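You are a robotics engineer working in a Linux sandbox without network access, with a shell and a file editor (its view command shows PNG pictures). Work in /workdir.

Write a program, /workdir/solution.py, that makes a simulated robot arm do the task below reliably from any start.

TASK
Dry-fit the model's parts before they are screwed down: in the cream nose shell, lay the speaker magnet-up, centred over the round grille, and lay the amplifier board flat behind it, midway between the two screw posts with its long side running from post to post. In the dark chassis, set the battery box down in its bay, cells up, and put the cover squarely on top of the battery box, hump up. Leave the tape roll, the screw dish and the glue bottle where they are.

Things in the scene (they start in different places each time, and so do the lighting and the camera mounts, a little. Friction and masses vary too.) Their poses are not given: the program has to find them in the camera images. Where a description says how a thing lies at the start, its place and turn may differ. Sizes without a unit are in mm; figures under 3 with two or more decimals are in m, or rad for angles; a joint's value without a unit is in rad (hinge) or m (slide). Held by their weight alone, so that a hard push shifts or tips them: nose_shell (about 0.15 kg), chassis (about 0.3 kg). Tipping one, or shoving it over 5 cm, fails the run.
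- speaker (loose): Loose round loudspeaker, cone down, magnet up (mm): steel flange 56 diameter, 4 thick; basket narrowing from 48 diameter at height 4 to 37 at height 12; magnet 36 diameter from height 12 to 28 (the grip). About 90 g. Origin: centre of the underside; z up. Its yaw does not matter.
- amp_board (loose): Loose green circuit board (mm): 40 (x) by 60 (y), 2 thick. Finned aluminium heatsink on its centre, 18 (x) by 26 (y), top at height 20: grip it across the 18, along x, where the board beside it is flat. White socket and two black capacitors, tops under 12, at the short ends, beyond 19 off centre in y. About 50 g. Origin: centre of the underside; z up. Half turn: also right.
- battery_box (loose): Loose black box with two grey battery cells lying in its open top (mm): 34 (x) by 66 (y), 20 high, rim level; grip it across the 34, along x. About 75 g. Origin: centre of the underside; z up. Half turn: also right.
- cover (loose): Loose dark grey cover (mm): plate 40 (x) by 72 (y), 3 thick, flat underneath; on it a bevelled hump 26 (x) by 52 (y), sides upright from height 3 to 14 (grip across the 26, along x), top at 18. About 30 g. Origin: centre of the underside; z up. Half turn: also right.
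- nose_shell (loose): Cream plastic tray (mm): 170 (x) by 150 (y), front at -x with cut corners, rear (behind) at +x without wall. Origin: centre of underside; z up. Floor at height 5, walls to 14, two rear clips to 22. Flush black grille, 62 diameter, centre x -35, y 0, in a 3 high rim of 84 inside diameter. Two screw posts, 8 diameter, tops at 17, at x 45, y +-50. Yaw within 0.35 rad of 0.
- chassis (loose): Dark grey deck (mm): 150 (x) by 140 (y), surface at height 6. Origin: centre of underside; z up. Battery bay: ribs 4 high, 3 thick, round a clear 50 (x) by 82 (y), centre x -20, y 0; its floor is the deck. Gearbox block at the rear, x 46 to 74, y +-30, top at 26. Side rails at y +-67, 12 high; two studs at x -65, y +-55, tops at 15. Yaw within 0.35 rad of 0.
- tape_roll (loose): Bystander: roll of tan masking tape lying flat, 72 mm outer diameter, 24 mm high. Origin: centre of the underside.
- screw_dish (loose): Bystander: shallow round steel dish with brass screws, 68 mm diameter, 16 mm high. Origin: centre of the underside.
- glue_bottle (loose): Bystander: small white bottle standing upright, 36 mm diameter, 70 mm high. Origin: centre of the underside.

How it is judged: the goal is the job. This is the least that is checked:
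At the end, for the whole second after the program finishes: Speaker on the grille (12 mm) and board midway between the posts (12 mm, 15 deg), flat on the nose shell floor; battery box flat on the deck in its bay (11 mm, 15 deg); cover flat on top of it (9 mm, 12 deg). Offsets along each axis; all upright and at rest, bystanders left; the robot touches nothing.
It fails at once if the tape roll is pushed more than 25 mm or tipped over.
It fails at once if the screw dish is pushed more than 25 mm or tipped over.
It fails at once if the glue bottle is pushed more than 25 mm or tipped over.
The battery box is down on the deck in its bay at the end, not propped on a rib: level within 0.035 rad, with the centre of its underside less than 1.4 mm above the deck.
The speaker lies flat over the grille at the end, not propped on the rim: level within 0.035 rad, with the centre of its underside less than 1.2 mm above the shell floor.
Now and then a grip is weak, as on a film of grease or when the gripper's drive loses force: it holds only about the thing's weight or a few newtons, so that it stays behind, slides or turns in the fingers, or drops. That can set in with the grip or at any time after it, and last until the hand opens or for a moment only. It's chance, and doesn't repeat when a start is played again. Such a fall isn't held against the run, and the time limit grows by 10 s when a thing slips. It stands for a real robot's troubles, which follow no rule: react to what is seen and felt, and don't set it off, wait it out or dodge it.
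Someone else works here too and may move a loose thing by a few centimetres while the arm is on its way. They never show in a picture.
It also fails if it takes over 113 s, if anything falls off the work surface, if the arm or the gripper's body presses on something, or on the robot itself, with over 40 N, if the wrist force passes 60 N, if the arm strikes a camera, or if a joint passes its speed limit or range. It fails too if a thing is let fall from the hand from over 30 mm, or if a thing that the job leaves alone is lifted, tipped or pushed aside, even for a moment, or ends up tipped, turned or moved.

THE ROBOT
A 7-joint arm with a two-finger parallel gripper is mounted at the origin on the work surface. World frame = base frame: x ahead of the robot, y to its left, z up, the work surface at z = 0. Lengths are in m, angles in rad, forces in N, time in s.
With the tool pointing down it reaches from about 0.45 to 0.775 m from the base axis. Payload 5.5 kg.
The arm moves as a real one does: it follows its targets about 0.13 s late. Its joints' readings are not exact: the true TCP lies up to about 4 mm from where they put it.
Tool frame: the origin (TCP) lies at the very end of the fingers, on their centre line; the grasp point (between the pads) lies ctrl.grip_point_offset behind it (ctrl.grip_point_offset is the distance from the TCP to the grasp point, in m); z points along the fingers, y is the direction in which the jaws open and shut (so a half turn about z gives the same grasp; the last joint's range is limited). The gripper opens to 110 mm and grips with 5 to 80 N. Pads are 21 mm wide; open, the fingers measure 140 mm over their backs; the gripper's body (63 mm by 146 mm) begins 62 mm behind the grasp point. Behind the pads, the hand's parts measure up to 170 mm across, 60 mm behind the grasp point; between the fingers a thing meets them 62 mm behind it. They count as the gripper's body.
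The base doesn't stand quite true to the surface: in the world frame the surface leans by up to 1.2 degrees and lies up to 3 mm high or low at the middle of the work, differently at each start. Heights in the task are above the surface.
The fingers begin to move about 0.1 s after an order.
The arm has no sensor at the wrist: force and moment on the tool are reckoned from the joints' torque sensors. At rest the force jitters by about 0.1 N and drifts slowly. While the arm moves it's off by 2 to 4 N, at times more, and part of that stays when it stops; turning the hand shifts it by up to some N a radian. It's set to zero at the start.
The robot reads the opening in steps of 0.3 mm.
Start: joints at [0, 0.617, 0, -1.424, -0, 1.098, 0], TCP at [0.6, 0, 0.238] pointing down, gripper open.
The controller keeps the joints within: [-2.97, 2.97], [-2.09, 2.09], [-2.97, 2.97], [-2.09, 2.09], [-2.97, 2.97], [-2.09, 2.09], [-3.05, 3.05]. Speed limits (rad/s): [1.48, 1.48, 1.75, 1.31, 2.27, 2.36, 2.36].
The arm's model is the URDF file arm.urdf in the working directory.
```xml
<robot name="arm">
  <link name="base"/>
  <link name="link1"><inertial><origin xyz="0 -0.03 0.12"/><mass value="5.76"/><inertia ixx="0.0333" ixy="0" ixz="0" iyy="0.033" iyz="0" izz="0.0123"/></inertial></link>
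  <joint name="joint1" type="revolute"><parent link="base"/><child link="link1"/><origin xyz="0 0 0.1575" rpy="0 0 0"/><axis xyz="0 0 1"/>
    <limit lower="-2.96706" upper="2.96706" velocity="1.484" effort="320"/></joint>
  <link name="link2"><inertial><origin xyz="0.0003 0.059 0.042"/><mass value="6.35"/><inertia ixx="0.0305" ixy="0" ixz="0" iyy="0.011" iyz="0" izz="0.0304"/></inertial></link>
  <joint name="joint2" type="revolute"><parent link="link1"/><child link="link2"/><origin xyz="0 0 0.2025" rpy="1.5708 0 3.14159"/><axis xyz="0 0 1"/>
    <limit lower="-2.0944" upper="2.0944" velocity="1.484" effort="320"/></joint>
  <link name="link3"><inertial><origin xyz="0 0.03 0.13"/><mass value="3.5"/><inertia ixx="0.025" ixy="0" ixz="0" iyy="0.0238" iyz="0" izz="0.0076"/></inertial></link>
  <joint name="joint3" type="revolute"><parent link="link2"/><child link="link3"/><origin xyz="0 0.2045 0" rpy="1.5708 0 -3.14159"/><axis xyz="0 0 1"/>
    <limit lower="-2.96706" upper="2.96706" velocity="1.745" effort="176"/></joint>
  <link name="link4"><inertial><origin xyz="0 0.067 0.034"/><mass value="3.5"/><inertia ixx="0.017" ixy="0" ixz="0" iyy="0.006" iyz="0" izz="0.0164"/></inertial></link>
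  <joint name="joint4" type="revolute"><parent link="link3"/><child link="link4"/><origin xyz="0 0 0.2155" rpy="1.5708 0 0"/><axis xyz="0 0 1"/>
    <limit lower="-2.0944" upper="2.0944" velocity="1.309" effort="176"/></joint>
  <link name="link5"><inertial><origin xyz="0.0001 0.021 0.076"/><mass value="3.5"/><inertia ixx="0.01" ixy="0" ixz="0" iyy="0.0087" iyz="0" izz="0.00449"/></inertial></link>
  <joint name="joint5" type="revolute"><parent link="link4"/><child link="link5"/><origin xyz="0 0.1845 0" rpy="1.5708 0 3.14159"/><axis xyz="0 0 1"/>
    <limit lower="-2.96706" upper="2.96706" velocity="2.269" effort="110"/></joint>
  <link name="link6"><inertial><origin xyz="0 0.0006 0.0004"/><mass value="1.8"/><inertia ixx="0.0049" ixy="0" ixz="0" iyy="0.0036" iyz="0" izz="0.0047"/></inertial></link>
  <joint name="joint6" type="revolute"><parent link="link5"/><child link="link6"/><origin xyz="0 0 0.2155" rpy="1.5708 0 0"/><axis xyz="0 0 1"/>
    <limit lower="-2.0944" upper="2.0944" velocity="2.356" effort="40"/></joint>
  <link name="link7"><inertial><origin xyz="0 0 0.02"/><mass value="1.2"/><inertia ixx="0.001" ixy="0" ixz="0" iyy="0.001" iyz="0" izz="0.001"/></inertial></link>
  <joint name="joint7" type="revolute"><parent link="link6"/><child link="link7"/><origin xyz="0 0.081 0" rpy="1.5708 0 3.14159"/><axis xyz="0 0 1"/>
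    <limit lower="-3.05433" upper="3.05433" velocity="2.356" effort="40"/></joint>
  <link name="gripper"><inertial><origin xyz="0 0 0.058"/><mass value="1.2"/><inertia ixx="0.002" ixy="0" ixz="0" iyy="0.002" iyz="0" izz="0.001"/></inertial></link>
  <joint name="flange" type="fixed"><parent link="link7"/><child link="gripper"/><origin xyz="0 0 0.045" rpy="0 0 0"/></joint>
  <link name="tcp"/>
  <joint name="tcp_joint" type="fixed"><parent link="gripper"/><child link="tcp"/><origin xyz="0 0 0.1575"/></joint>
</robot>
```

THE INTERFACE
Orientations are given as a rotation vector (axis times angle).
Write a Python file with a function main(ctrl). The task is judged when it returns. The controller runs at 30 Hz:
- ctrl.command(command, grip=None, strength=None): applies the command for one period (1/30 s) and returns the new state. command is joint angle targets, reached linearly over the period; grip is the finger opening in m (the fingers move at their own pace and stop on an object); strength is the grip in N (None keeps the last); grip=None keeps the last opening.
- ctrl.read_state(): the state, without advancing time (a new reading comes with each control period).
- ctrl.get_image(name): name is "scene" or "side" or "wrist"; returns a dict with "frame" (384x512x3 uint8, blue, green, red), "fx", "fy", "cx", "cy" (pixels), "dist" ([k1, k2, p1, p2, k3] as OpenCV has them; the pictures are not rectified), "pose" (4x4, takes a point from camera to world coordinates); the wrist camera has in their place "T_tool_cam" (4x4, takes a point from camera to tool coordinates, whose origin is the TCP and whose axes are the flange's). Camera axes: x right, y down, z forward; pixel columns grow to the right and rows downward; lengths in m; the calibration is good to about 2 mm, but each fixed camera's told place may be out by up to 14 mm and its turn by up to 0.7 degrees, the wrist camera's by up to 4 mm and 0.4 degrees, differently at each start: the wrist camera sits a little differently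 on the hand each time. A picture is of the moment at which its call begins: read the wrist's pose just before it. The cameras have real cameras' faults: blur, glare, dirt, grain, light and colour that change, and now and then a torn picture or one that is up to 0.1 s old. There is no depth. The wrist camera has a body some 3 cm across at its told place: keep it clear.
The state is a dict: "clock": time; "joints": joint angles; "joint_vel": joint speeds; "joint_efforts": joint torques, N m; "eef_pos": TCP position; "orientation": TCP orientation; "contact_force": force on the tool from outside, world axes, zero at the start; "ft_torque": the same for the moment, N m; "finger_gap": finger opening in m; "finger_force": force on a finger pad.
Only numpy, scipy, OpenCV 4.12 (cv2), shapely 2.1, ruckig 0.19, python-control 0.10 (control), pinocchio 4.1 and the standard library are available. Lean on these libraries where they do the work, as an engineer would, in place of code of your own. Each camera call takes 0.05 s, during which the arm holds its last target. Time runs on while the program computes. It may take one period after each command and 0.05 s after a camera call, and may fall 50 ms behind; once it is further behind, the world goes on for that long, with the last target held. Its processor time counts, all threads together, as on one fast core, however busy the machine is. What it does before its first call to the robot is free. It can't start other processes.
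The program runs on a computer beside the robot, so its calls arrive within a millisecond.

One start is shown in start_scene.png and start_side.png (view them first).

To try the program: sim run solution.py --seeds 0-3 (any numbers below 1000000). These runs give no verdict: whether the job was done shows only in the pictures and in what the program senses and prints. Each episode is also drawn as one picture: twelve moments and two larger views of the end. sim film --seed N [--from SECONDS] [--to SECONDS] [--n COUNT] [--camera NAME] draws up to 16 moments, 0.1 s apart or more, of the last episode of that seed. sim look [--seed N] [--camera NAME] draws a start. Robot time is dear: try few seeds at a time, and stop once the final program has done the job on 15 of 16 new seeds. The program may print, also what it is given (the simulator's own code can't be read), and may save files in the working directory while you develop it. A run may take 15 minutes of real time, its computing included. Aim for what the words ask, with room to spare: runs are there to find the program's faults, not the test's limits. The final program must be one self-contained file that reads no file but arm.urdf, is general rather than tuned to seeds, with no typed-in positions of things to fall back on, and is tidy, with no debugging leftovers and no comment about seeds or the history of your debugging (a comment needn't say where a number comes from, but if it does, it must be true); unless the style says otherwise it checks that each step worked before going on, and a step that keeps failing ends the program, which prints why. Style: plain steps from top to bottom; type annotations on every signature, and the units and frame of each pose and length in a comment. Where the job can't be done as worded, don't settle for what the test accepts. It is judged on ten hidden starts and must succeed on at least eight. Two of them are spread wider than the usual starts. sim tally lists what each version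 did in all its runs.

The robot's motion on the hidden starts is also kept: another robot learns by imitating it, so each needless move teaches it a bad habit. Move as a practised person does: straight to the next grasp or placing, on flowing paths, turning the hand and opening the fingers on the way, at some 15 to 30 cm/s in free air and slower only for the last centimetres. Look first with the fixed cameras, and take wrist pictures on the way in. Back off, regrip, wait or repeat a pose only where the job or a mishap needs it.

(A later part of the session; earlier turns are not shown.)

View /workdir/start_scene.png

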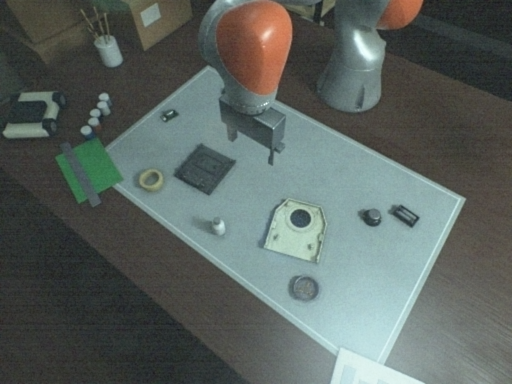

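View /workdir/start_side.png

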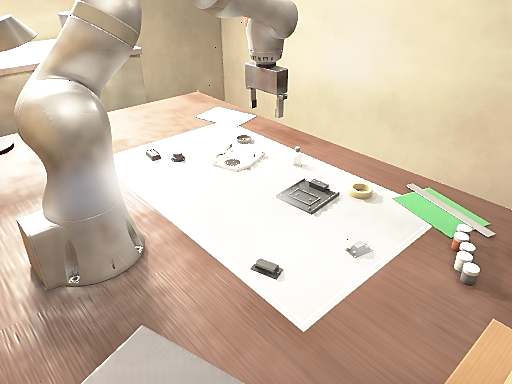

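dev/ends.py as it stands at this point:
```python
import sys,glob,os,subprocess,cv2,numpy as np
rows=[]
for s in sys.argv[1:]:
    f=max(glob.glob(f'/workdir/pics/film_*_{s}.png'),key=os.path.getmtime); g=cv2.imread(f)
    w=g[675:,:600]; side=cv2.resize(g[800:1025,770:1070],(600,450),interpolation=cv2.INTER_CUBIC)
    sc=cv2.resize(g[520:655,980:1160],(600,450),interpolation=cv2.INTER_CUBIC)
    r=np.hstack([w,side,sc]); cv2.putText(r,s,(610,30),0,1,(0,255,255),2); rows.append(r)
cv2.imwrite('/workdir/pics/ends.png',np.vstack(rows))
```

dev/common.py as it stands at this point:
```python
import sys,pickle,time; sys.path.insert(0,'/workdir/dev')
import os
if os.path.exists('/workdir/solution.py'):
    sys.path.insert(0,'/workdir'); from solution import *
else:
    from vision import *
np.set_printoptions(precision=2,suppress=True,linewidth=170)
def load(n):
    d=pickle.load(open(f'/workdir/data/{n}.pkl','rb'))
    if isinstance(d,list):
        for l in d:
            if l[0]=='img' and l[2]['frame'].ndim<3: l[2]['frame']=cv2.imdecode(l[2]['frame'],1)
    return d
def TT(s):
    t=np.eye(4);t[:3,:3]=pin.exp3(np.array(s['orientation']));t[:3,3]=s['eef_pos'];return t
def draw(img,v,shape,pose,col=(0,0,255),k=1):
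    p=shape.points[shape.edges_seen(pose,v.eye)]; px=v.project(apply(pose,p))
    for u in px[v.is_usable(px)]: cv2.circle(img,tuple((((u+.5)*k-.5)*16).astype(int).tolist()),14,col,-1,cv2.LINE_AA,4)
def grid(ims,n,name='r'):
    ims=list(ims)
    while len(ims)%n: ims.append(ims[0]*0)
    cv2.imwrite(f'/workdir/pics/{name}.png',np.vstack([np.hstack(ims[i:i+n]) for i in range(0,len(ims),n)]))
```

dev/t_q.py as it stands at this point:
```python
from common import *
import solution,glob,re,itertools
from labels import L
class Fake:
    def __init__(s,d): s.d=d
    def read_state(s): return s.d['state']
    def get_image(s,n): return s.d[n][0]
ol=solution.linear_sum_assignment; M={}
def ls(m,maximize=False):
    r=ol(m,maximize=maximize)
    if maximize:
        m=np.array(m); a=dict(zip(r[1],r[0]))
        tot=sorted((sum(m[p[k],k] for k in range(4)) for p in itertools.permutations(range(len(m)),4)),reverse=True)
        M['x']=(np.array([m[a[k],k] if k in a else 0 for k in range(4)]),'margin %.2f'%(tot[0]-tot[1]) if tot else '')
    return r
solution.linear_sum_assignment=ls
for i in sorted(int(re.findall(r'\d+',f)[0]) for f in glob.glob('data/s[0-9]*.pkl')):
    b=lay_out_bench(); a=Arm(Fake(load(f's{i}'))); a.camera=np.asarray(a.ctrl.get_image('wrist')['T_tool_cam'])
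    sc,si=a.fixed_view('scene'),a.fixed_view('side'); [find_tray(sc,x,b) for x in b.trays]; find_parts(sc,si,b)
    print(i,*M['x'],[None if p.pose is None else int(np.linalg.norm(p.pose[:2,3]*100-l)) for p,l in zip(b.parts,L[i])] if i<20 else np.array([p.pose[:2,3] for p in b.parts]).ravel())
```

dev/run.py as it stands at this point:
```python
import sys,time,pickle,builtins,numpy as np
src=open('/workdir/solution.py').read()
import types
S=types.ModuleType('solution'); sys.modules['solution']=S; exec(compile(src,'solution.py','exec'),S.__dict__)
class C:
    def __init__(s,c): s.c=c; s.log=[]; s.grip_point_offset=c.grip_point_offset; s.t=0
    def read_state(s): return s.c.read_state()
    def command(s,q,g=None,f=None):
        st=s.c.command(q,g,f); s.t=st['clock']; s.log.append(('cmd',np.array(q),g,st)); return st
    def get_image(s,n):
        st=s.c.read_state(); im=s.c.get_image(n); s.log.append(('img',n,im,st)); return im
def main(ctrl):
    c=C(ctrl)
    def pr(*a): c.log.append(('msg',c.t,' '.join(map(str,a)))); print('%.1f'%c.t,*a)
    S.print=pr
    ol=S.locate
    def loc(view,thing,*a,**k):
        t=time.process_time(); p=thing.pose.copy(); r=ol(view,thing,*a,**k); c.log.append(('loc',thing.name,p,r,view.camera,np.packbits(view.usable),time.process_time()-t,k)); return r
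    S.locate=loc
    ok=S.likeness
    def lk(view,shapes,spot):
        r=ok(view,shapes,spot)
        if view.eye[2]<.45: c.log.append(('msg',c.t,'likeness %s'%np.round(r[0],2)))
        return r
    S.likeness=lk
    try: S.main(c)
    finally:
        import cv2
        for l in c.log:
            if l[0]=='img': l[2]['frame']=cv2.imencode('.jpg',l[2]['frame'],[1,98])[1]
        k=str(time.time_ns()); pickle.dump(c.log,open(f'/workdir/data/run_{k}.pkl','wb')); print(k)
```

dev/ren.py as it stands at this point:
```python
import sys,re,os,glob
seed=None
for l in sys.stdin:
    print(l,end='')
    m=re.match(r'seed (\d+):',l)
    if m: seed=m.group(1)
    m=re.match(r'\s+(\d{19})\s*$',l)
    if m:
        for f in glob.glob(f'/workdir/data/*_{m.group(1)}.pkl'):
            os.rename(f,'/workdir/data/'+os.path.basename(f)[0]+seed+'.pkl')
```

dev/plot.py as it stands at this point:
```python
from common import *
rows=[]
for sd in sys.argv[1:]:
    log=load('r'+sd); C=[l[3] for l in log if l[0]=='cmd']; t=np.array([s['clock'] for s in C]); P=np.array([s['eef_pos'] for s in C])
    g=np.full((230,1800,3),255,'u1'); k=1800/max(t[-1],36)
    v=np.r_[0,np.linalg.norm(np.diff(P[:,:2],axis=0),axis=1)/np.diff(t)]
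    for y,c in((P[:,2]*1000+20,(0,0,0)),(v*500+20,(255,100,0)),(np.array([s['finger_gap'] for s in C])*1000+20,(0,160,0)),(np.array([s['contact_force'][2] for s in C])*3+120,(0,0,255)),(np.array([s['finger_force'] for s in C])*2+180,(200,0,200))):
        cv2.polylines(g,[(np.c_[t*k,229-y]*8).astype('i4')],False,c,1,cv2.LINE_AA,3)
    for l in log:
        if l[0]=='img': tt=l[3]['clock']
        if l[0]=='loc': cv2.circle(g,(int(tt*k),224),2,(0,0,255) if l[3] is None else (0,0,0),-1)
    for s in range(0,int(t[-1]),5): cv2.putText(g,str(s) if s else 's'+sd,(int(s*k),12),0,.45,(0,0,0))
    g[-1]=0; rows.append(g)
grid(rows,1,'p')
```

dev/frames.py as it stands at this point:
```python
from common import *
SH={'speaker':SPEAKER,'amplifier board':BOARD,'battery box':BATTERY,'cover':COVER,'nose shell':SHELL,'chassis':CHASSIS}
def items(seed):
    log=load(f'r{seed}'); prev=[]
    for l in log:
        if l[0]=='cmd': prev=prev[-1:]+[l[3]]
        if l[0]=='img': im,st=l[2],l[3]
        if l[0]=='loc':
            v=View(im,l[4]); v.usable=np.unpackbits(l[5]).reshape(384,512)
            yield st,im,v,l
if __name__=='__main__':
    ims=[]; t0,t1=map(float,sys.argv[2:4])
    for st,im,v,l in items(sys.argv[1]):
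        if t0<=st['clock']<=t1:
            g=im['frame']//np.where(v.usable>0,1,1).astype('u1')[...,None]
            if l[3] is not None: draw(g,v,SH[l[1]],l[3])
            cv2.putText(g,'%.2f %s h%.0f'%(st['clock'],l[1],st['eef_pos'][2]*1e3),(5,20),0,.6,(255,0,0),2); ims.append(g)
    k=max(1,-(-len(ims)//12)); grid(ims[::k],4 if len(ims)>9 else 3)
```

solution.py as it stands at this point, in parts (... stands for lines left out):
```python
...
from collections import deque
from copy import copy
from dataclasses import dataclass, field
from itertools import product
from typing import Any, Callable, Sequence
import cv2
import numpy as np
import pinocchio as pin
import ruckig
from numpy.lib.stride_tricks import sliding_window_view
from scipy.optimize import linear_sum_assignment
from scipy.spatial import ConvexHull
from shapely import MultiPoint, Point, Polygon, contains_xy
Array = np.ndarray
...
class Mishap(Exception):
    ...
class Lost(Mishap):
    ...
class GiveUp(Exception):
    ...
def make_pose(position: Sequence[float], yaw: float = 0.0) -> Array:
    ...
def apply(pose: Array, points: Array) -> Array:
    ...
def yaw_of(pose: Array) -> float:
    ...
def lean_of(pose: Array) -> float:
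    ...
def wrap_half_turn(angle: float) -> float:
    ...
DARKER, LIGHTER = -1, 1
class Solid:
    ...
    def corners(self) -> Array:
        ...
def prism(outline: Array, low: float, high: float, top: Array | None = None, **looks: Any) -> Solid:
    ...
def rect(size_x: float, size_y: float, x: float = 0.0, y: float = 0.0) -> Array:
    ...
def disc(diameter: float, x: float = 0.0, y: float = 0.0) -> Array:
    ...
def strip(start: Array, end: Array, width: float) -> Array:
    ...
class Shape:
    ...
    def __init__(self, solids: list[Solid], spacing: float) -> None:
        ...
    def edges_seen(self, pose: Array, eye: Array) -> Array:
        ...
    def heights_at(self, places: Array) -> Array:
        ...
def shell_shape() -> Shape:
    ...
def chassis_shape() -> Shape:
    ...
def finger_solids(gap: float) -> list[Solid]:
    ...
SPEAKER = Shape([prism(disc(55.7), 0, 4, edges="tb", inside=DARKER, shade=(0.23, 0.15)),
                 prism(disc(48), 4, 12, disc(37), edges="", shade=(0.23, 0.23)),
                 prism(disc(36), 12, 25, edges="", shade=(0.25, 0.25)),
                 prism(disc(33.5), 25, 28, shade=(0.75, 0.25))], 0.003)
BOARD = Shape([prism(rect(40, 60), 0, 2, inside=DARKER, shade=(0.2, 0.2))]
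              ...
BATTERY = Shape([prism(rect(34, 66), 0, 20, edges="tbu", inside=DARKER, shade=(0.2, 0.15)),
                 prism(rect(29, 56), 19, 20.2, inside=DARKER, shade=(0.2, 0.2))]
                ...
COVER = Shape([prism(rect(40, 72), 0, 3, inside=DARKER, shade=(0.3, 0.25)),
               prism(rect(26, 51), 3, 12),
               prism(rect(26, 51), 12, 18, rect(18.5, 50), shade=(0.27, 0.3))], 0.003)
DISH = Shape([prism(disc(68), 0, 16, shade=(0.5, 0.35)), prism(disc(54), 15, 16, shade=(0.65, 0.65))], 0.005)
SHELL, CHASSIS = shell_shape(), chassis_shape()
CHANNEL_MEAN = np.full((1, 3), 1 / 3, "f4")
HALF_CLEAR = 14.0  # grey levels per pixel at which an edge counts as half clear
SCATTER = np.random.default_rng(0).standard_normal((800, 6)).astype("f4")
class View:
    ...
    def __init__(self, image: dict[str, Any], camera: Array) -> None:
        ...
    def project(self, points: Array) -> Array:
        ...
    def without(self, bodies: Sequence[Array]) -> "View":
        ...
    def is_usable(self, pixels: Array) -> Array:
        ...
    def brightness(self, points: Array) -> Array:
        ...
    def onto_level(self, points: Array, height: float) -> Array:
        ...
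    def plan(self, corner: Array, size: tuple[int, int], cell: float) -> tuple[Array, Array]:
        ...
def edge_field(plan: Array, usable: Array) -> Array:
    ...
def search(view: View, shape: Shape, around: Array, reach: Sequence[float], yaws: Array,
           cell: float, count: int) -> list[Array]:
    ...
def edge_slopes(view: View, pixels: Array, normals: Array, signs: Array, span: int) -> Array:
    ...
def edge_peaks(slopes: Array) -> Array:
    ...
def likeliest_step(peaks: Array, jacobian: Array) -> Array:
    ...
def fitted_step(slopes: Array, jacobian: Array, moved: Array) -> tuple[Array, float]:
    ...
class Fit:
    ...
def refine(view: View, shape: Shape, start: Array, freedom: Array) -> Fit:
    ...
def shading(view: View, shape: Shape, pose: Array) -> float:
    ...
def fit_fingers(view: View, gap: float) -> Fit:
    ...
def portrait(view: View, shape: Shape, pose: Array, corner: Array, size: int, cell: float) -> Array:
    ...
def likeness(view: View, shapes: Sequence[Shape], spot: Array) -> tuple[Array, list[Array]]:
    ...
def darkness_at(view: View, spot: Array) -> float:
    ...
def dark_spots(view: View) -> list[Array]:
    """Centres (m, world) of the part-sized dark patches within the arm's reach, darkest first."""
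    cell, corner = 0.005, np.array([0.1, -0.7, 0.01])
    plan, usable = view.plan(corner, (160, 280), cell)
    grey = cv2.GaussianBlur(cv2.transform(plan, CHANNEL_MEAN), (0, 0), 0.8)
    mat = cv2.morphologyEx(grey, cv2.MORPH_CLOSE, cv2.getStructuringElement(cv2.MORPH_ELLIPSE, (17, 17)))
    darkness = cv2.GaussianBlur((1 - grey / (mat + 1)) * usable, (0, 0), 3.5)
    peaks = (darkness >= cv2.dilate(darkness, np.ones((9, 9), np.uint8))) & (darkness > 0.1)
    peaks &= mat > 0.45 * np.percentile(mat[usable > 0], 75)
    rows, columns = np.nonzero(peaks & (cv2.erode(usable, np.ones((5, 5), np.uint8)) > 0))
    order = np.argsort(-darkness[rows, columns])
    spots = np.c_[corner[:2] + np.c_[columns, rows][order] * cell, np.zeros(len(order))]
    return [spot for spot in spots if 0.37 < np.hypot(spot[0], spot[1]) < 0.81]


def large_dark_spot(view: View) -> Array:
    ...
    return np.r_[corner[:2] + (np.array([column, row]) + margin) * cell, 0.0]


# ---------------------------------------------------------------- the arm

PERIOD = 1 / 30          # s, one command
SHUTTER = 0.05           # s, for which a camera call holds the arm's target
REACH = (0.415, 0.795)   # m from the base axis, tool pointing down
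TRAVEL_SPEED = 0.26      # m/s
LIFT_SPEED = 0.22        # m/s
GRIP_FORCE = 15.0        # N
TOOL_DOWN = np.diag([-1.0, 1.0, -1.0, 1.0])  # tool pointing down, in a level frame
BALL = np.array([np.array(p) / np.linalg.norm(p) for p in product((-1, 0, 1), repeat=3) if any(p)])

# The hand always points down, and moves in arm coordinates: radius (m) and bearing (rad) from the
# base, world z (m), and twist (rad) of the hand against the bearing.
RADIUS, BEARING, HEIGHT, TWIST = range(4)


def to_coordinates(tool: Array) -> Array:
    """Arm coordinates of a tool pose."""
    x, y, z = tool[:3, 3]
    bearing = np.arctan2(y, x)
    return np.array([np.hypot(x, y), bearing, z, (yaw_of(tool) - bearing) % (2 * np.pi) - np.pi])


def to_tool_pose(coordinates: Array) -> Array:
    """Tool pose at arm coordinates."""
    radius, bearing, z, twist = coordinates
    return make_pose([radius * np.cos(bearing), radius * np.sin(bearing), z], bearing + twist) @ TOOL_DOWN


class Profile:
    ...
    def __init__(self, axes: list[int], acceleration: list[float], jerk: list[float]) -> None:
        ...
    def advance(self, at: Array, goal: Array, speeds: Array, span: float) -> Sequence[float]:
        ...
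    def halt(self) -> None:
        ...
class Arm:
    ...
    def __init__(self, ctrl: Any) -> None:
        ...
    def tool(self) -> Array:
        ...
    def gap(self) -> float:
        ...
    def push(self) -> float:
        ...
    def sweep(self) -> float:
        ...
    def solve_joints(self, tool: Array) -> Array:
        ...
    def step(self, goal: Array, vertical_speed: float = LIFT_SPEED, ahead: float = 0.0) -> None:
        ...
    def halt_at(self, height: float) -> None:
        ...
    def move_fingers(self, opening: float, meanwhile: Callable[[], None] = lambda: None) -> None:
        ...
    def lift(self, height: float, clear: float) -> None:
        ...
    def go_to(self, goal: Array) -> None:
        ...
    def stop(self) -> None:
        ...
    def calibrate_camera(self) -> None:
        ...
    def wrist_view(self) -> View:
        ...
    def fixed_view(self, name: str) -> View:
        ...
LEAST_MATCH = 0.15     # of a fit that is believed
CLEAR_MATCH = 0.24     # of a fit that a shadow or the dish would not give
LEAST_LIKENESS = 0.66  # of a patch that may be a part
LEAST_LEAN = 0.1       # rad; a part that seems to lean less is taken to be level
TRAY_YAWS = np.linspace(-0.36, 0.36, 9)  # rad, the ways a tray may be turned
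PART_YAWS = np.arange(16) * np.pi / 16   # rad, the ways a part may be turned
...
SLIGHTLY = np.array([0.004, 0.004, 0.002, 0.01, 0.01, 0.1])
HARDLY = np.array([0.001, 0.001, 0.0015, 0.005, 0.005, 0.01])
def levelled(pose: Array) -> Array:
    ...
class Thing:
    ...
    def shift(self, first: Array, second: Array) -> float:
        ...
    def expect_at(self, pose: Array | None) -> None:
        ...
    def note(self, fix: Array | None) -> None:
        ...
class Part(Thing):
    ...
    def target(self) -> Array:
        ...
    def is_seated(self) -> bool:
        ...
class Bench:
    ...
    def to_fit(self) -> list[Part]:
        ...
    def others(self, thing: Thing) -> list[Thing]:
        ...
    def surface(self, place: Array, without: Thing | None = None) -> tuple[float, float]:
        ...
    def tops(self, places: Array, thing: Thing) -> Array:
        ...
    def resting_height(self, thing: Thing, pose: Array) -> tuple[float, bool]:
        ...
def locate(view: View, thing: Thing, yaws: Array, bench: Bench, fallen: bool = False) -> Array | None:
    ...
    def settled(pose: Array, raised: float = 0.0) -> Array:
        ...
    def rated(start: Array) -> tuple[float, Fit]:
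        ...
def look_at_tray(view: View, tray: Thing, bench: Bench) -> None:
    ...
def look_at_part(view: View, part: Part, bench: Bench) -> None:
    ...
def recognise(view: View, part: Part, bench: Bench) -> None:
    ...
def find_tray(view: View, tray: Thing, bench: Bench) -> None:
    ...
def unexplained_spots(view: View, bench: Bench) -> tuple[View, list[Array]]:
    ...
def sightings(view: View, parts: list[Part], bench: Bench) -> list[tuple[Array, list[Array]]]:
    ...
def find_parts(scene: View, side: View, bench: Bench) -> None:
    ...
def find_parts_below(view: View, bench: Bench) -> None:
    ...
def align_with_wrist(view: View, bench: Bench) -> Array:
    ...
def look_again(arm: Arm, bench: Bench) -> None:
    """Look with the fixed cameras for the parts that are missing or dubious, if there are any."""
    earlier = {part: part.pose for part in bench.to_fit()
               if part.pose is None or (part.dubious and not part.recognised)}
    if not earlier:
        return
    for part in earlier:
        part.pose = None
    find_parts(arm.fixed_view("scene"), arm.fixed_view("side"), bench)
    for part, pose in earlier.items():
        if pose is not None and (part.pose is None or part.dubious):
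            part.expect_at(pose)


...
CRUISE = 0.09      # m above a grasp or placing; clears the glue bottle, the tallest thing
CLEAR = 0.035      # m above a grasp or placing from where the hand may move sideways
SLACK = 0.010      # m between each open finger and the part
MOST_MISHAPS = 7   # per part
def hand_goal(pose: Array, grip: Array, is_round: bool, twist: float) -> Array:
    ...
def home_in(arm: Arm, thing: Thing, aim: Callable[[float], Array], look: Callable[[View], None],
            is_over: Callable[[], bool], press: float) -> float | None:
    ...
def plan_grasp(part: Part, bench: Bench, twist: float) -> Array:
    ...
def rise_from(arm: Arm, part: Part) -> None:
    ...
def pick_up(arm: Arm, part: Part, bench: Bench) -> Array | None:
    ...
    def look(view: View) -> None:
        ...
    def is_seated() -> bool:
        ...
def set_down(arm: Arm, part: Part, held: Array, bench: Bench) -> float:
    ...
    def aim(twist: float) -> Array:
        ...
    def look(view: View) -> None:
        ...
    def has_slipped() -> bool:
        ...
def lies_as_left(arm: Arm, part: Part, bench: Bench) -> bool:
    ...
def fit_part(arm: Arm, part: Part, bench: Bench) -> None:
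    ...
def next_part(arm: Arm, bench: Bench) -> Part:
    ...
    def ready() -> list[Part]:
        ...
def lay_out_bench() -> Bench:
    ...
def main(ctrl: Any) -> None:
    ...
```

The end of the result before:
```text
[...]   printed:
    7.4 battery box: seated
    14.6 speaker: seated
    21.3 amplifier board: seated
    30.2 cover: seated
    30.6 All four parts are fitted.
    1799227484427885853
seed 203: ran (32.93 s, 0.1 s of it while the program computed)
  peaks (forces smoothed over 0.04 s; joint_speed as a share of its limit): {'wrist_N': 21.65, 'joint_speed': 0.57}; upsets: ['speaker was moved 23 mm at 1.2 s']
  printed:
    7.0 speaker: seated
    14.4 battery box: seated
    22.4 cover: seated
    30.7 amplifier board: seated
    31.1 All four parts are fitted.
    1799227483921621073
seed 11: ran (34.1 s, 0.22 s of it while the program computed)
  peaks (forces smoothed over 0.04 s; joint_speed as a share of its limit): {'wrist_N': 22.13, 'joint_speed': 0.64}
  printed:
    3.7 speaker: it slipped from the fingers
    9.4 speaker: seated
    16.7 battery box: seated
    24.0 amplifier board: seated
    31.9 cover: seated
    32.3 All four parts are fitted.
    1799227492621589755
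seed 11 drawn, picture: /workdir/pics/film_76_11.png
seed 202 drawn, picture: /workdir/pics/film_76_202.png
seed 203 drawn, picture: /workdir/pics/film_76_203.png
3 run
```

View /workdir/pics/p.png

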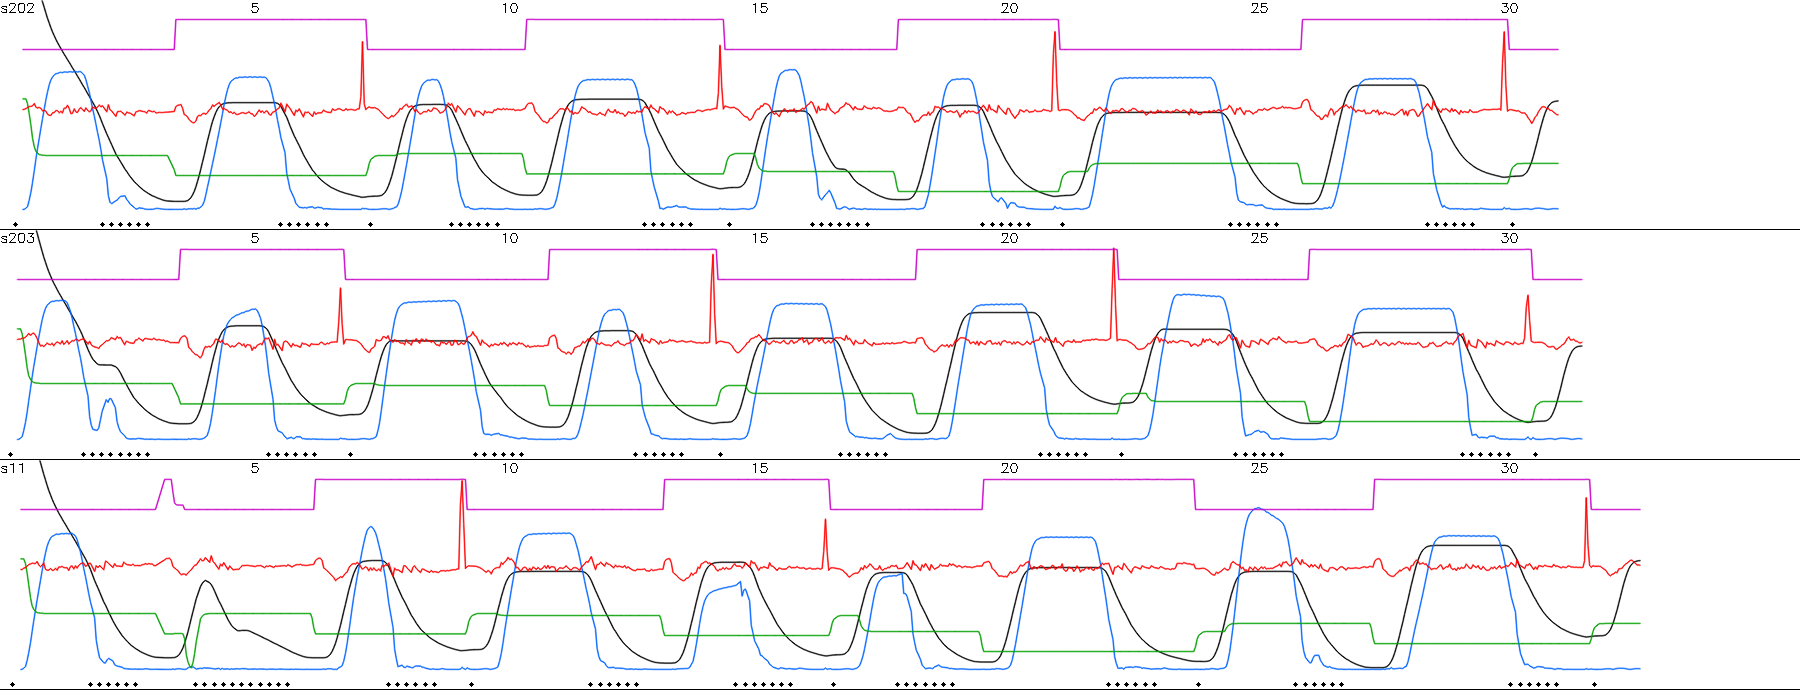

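```bash
cd /workdir && python3 - <<'E'
exec(open('dev/ed.py').read())
rep("(part.dubious and not part.recognised)}","(part.dubious and not (part.recognised or part.handled))}")
save()
import ast,re
src=s; t=ast.parse(src)
for n in ast.walk(t):
    if isinstance(n,ast.FunctionDef):
        if n.returns is None or any(a.annotation is None and a.arg!='self' for a in n.args.args): print('unannotated',n.name)
        if len(re.findall(r'\b'+n.name+r'\b',src))<2: print('unused',n.name)
for k in re.findall(r'^([A-Z_]+) =',src,re.M):
    if len(re.findall(r'\b'+k+r'\b',src))<2: print('unused',k)
E
awk 'length>120{print FILENAME": "FNR": "length}' solution.py; sed -n '/^def recognise/,/^def align_with/p' solution.py; sim run solution.py --seeds 300-303 | grep -v drawn; python3 dev/ends.py 300 301 302 303; sim tally | tail -1
```

View /workdir/pics/ends.png

```text
unused main
def recognise(view: View, part: Part, bench: Bench) -> None:
    """Check close up which part this is; if the fixed cameras mixed two up, exchange them."""
    doubtful = [other for other in bench.parts if not (other.recognised or other.handled)]
    shapes, own = [other.shape for other in doubtful] + [DISH], doubtful.index(part)
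    scores, poses = likeness(view, shapes, part.pose[:3, 3])
    poses[own] = part.fixes[-1]
    matches = np.array([refine(view, shape, pose, SLIGHTLY).match for shape, pose in zip(shapes, poses)])
    scores += matches / 2
    scores[own] += 0.1  # the fixed cameras' say
    best = scores[:-1].argmax()
    if matches[best] < CLEAR_MATCH and scores[best] < max(scores[-1], LEAST_LIKENESS + 0.2):
        raise Lost("the thing taken for it is no part")
    actual = doubtful[best]
    actual.recognised = True
    if actual is not part:
        part.expect_at(actual.pose)
        actual.expect_at(poses[best])
        raise Mishap(f"the thing taken for it is the {actual.name}")


def find_tray(view: View, tray: Thing, bench: Bench) -> None:
    """Find a tray in a picture from a fixed camera, away from the places already known or tried."""
    view = view.without([apply(known.pose, known.shape.corners) for known in bench.trays if known.pose is not None])
    if tray.shape is CHASSIS:  # its inner edges hardly show from afar
        around, reach = large_dark_spot(view), (0.022, 0.022)  # m, world
    else:
        around, reach = np.array([np.mean(REACH), 0.0, 0.0]), (0.21, 0.39)
    tray.expect_at(search(view, tray.shape, around, reach, TRAY_YAWS, 0.003, 1)[0])


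def unexplained_spots(view: View, bench: Bench) -> tuple[View, list[Array]]:
    """The picture with the known things masked, and the clearest dark patches (m, world) left in it."""
    view = view.without([apply(thing.pose, thing.shape.corners) for thing in bench.trays + bench.parts
                         if thing.pose is not None])
    return view, dark_spots(view)[:10]


def sightings(view: View, parts: list[Part], bench: Bench) -> list[tuple[Array, list[Array]]]:
    """For each dark patch that may be one of the parts, its likeness to each and the pose it would have."""
    view, spots = unexplained_spots(view, bench)
    depths, found = [darkness_at(view, spot) for spot in spots], []
    for spot, depth in zip(spots, depths):
        scores, poses = likeness(view, [part.shape for part in parts] + [DISH], spot)
        scores -= np.interp(np.linalg.norm(spot), [0.772, 0.78], [0.0, 0.22])  # out of easy reach, so unlikely
        scores -= np.interp(depth / max(*depths, 0.62), [0.55, 0.75], [0.15, 0.0])  # as pale as a shadow
        is_decoy = any(np.linalg.norm(spot - decoy) < 0.045 for decoy in bench.decoys)
        if not is_decoy and scores[:-1].max() > max(LEAST_LIKENESS, scores[-1]):
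            found.append((scores[:-1], poses[:-1]))
    return found


def find_parts(scene: View, side: View, bench: Bench) -> None:
    """Find the parts whose place is unknown in the fixed pictures; the side one shows what the arm hides."""
    parts = [part for part in bench.parts if part.pose is None]
    spots, from_side = sightings(scene, parts, bench), sightings(side, parts, bench)
    offsets = np.array([[(a[0] - b[0])[:3, 3] for _, b in from_side] for _, a in spots])
    offsets = offsets.reshape(len(spots), len(from_side), 3)
    apart = np.minimum(np.linalg.norm(offsets, axis=2), 0.07)
    pairs = {j: i for i, j in zip(*linear_sum_assignment(apart ** 2)) if apart[i, j] < 0.07}
    side_to_scene = make_pose(np.median([offsets[i, j] for j, i in pairs.items()] or [np.zeros(3)], axis=0))
    hidden = []  # indices of the spots that are placed by the side camera
    for j, (scores, poses) in enumerate(from_side):
        poses = [side_to_scene @ pose for pose in poses]
        is_hidden = not scene.is_usable(scene.project(poses[0][:3, 3] + 0.035 * BALL)).all()
        i = pairs.get(j)
        if i is None and is_hidden:
            hidden.append(len(spots))
            spots.append((scores, poses))
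        elif is_hidden and scores.max() > spots[i][0].max():
            hidden.append(i)
            spots[i] = (np.maximum(scores, spots[i][0]), poses)
        elif i is not None:
            spots[i][0][:] += 0.3 * (scores - scores.max()) + 0.02
    if spots:
        for i, k in zip(*linear_sum_assignment([scores for scores, _ in spots], maximize=True)):
            beyond_doubt = 0.78 if parts[k].shape is BATTERY else 0.88  # likeness; a shadow may come near it
            parts[k].expect_at(spots[i][1][k])
            parts[k].dubious = i in hidden or spots[i][0][k] < beyond_doubt


def find_parts_below(view: View, bench: Bench) -> None:
    """Find parts whose place is unknown by their edges, in a wrist picture taken from high up."""
    view, spots = unexplained_spots(view, bench)
    for part in (part for part in bench.parts if part.pose is None):
        starts = [search(view, part.shape, spot, (0.02, 0.02), PART_YAWS, 0.0025, 1)[0] for spot in spots]
        fits = [refine(view, part.shape, start, SLIGHTLY) for start in starts]
        matches = [fit.match * fit.in_view * shading(view, part.shape, fit.pose) for fit in fits]
        if fits and max(matches) > CLEAR_MATCH:
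            part.expect_at(levelled(fits[np.argmax(matches)].pose))


def align_with_wrist(view: View, bench: Bench) -> Array:
seed 300: ran (30.15 s, 0.12 s of it while the program computed)
  peaks (forces smoothed over 0.04 s; joint_speed as a share of its limit): {'wrist_N': 27.23, 'joint_speed': 0.65}; upsets: ['speaker was moved 15 mm at 1.4 s']
  printed:
    speaker: seated
    amplifier board: seated
    battery box: seated
    cover: seated
    All four parts are fitted.
seed 301: ran (31.63 s, 0.17 s of it while the program computed)
  peaks (forces smoothed over 0.04 s; joint_speed as a share of its limit): {'wrist_N': 23.71, 'joint_speed': 0.39}; upsets: ['speaker was moved 23 mm at 12.6 s']
  printed:
    amplifier board: seated
    battery box: seated
    speaker: seated
    cover: seated
    All four parts are fitted.
seed 302: ran (27.61 s, 0.14 s of it while the program computed)
  peaks (forces smoothed over 0.04 s; joint_speed as a share of its limit): {'wrist_N': 18.5, 'joint_speed': 0.51}; upsets: ['speaker was moved 35 mm at 24.5 s']
  printed:
    amplifier board: seated
    battery box: seated
    cover: seated
    Stopped: the speaker is out of reach.
seed 303: ran (31.92 s, 0.17 s of it while the program computed)
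  peaks (forces smoothed over 0.04 s; joint_speed as a share of its limit): {'wrist_N': 21.19, 'joint_speed': 0.66}
  printed:
    battery box: seated
    speaker: seated
    amplifier board: seated
    cover: seated
    All four parts are fitted.
4 run
version 13, solution.py as it stands: 4 runs, on seeds 300-303; peak wrist force 27 N, highest fall 0 mm, largest shift of a thing to be left alone 0 mm
```

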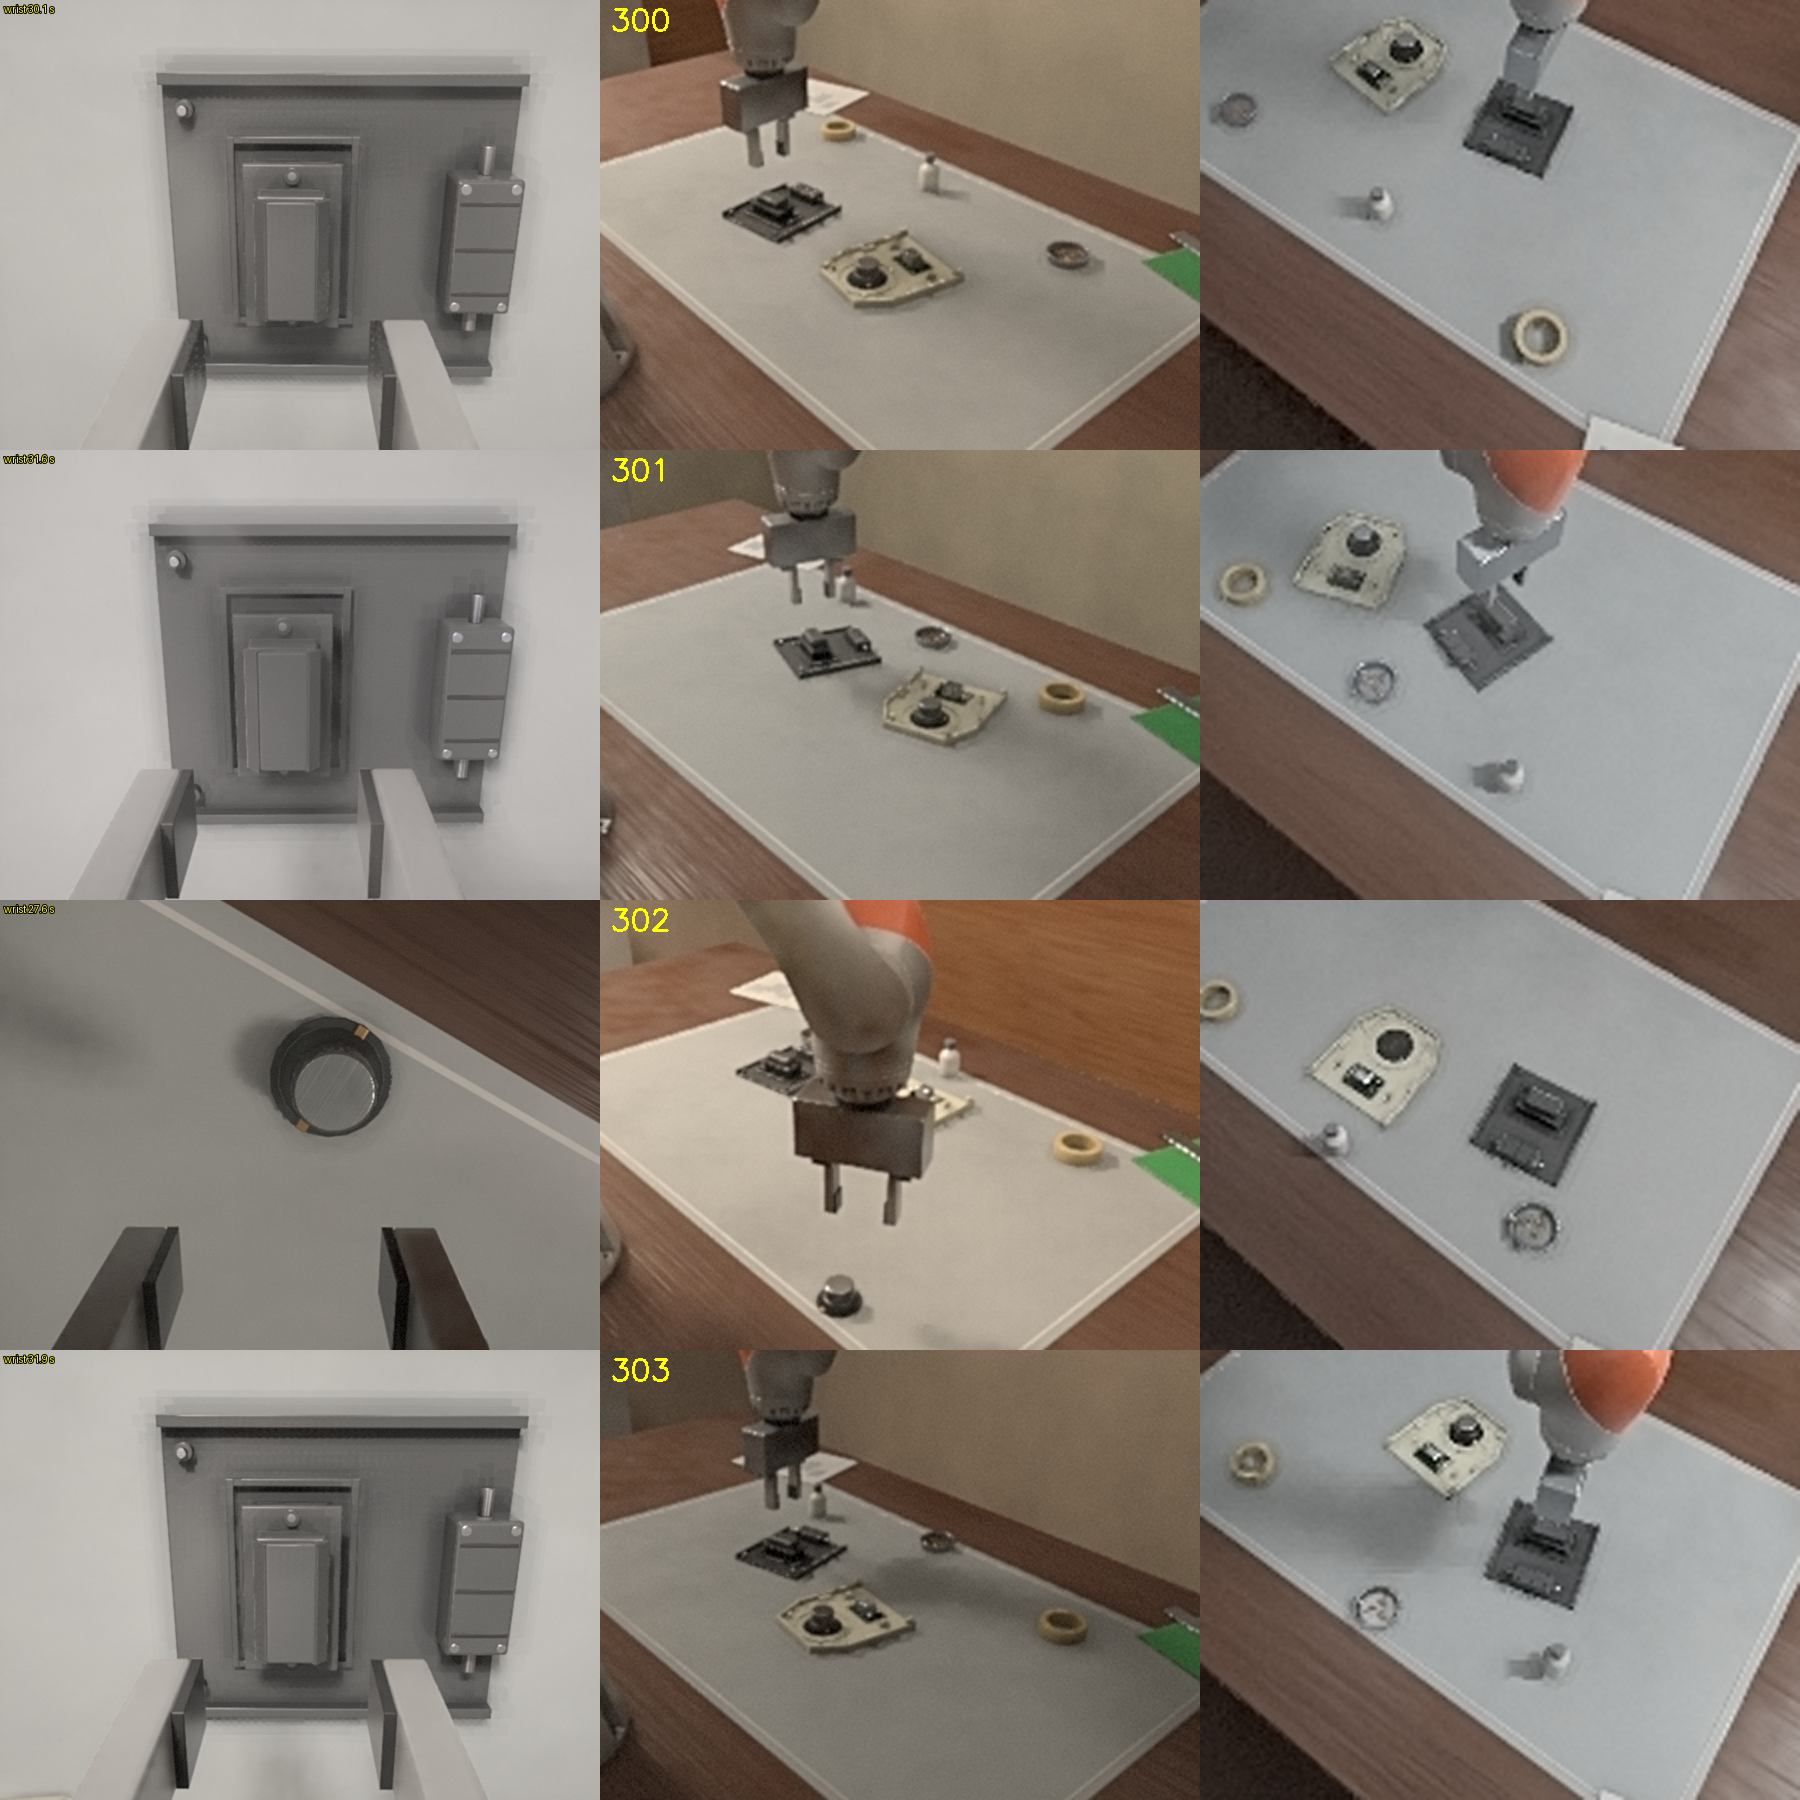

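```bash
cd /workdir && export OMP_NUM_THREADS=1 OPENBLAS_NUM_THREADS=1; python3 - <<'E'
exec(open('dev/ed.py').read())
rep("REACH = (0.415, 0.795)   # m from the base axis, tool pointing down\n","REACH = (0.375, 0.795)   # m from the base axis\nFOLDED = 0.42            # m from the base axis: the nearest that the elbow lets the wrist come\nHAND_LENGTH = 0.2835     # m from the wrist to the TCP\n")
rep("# The hand always points down, and moves in arm coordinates: radius (m) and bearing (rad) from the\n# base, world z (m), and twist (rad) of the hand against the bearing.",
    "# The hand points down, and moves in arm coordinates: radius (m) and bearing (rad) from the\n# base, world z (m), and twist (rad) of the hand against the bearing.")
rep('''    """Tool pose at arm coordinates."""
    radius, bearing, z, twist = coordinates
    return make_pose([radius * np.cos(bearing), radius * np.sin(bearing), z], bearing + twist) @ TOOL_DOWN
''','''    """Tool pose at arm coordinates. Close to the base the hand leans in, to keep the wrist far enough out."""
    radius, bearing, z, twist = coordinates
    outward = max(FOLDED - radius, np.clip(FOLDED + 0.02 - radius, 0, 0.04) ** 2 / 0.08)  # m; sets in gently
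    lean = pin.exp6(np.array([0, 0, 0, 0, np.arcsin(outward / HAND_LENGTH), 0])).homogeneous
    place = make_pose([radius * np.cos(bearing), radius * np.sin(bearing), z], bearing)
    return place @ lean @ make_pose([0, 0, 0], twist) @ TOOL_DOWN
''')
rep('"""Arm coordinates of a tool pose."""','"""Arm coordinates of a tool pose that points down."""')
rep("if 0.37 < np.hypot","if 0.36 < np.hypot")
save()
E
python3 - <<'E'
import sys; sys.path.insert(0,'dev')
from common import *
class Fake:
    def __init__(s,d): s.d=d
    def read_state(s): return s.d['state']
a=Arm(Fake(load('s0')))
for z in(.1,.01):
  for r in list(np.arange(.6,.45,-.01))+[.44,.43,.42,.41,.40,.39,.375]:
    T=to_tool_pose(np.array([r,-.5,z,1.])); a.joints=a.solve_joints(T);a.joints=a.solve_joints(T); pin.framesForwardKinematics(a.model,a.data,a.joints)
    if r<.445: print(r,a.joints,np.degrees(lean_of(T@TOOL_DOWN)).round(1),np.abs(a.data.oMf[a.tcp].homogeneous-T).max().round(5))
E
python3 dev/t_q.py | cut -c1-70; sim run dev/run.py --seeds 302 | python3 dev/ren.py; python3 dev/plot.py 302; python3 dev/frames.py 302 24 40; python3 dev/ends.py 302
```

View /workdir/pics/ends.png

View /workdir/pics/p.png

```text
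0.44 [-0.5   0.55 -0.   -2.01 -0.    0.58 -1.  ] 0.0 0.0
0.43 [-0.5   0.54 -0.   -2.03 -0.    0.57 -1.  ] 0.3 0.0
0.42 [-0.5   0.53 -0.   -2.05 -0.    0.58 -1.  ] 1.0 0.0
0.41 [-0.5   0.53 -0.   -2.06 -0.    0.59 -1.  ] 2.3 0.0
0.4 [-0.5   0.52 -0.   -2.07 -0.    0.62 -1.  ] 4.0 0.0
0.39 [-0.5   0.53 -0.   -2.07 -0.    0.66 -1.  ] 6.1 0.0
0.375 [-0.5   0.53 -0.   -2.07 -0.    0.7  -1.  ] 9.1 0.0
0.44 [-0.5   0.76 -0.   -2.   -0.    0.39 -1.  ] 0.0 0.0
0.43 [-0.5   0.75 -0.   -2.02 -0.    0.37 -1.  ] 0.3 0.0
0.42 [-0.5   0.75 -0.   -2.04 -0.    0.37 -1.  ] 1.0 0.0
0.41 [-0.5   0.74  0.   -2.05 -0.    0.39 -1.  ] 2.3 0.0
0.4 [-0.5   0.74  0.   -2.05 -0.    0.42 -1.  ] 4.0 0.0
0.39 [-0.5   0.75  0.   -2.05 -0.    0.45 -1.  ] 6.1 0.0
0.375 [-0.5   0.75  0.   -2.05 -0.    0.5  -1.  ] 9.1 0.0
0 [0.88 0.96 0.77 1.  ] margin 0.16 [0, 1, 1, 0]
1 [0.92 1.01 0.93 0.94] margin 0.28 [1, 0, 1, 3]
2 [0.93 1.04 0.91 0.84] margin 0.11 [1, 1, 1, 0]
3 [0.9  1.04 0.74 0.98] margin 0.25 [1, 1, 1, 0]
4 [0.94 0.98 0.78 0.97] margin 0.22 [1, 1, 0, 0]
5 [0.89 0.94 0.91 0.99] margin 0.13 [3, 2, 1, 1]
6 [0.88 0.75 0.92 0.84] margin 0.13 [1, 1, 0, 1]
7 [0.95 0.98 0.86 0.96] margin 0.23 [0, 0, 1, 1]
8 [0.91 0.96 0.93 1.  ] margin 0.19 [1, 1, 1, 1]
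9 [0.92 0.99 0.91 0.95] margin 0.24 [1, 1, 1, 2]
10 [0.97 0.97 0.89 0.97] margin 0.29 [1, 1, 1, 1]
11 [0.92 0.96 0.   0.97]  [1, 0, None, 0]
12 [0.9  0.93 0.97 0.87] margin 0.19 [1, 1, 0, 1]
13 [0.94 1.05 0.71 1.  ] margin 0.18 [1, 0, 1, 0]
14 [0.98 0.93 0.95 1.01] margin 0.29 [1, 4, 0, 1]
15 [0.88 1.01 0.94 0.89] margin 0.20 [1, 0, 0, 1]
16 [0.95 0.91 0.98 0.83] margin 0.19 [1, 1, 0, 1]
17 [0.95 0.98 0.8  0.98] margin 0.31 [1, 0, 2, 1]
18 [0.95 0.9  0.82 0.89] margin 0.15 [0, 1, 1, 1]
19 [0.98 0.94 0.9  1.  ] margin 0.24 [1, 1, 2, 0]
20 [0.93 0.97 0.91 0.98] margin 0.22 [ 0.49  0.23  0.34 -0.31  0.35  0
21 [0.95 0.92 0.92 0.98] margin 0.21 [ 0.39  0.27  0.43 -0.22  0.51  0
22 [0.92 0.92 0.84 0.93] margin 0.22 [ 0.41 -0.22  0.46  0.31  0.52 -0
23 [0.95 1.01 0.89 1.  ] margin 0.20 [ 0.3  -0.32  0.49 -0.37  0.52  0
24 [0.98 0.96 0.94 0.99] margin 0.24 [ 0.52 -0.44  0.32 -0.3   0.44  0
25 [0.95 0.95 0.92 0.96] margin 0.22 [ 0.39 -0.43  0.54  0.3   0.32  0
26 [0.96 1.03 0.85 0.86] margin 0.22 [ 0.5   0.36  0.36  0.42  0.61 -0
27 [0.85 0.94 0.9  1.  ] margin 0.10 [ 0.51  0.27  0.39  0.38  0.43 -0
28 [0.94 0.96 0.79 0.97] margin 0.15 [ 0.53 -0.35  0.41 -0.29  0.33  0
29 [0.9  0.91 0.95 0.98] margin 0.18 [ 0.58  0.26  0.41 -0.3   0.5  -0
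106 [0.95 1.   0.77 0.93] margin 0.26 [ 0.57  0.29  0.35  0.39  0.52 -
107 [0.94 0.97 0.82 0.98] margin 0.16 [ 0.52 -0.37  0.38 -0.33  0.34  
114 [0.92 0.94 0.83 0.88] margin 0.13 [ 0.61 -0.37  0.42  0.34  0.36  
202 [0.93 1.   0.81 0.95] margin 0.16 [ 0.49 -0.27  0.53  0.39  0.4   
203 [0.9  0.96 0.73 0.91] margin 0.22 [ 0.44  0.2   0.54 -0.44  0.44 -
seed 302: ran (34.08 s, 0.12 s of it while the program computed)
  peaks (forces smoothed over 0.04 s; joint_speed as a share of its limit): {'wrist_N': 19.78, 'joint_speed': 0.51}; upsets: ['speaker was moved 35 mm at 23.9 s']
  printed:
    7.4 amplifier board: seated
    15.9 battery box: seated
    21.6 cover: seated
    31.4 speaker: it may not lie right, and is looked at from above
    31.8 speaker: seated
    31.8 All four parts are fitted.
    1799227653705227304
seed 302 drawn, picture: /workdir/pics/film_81_302.png
1 run
```

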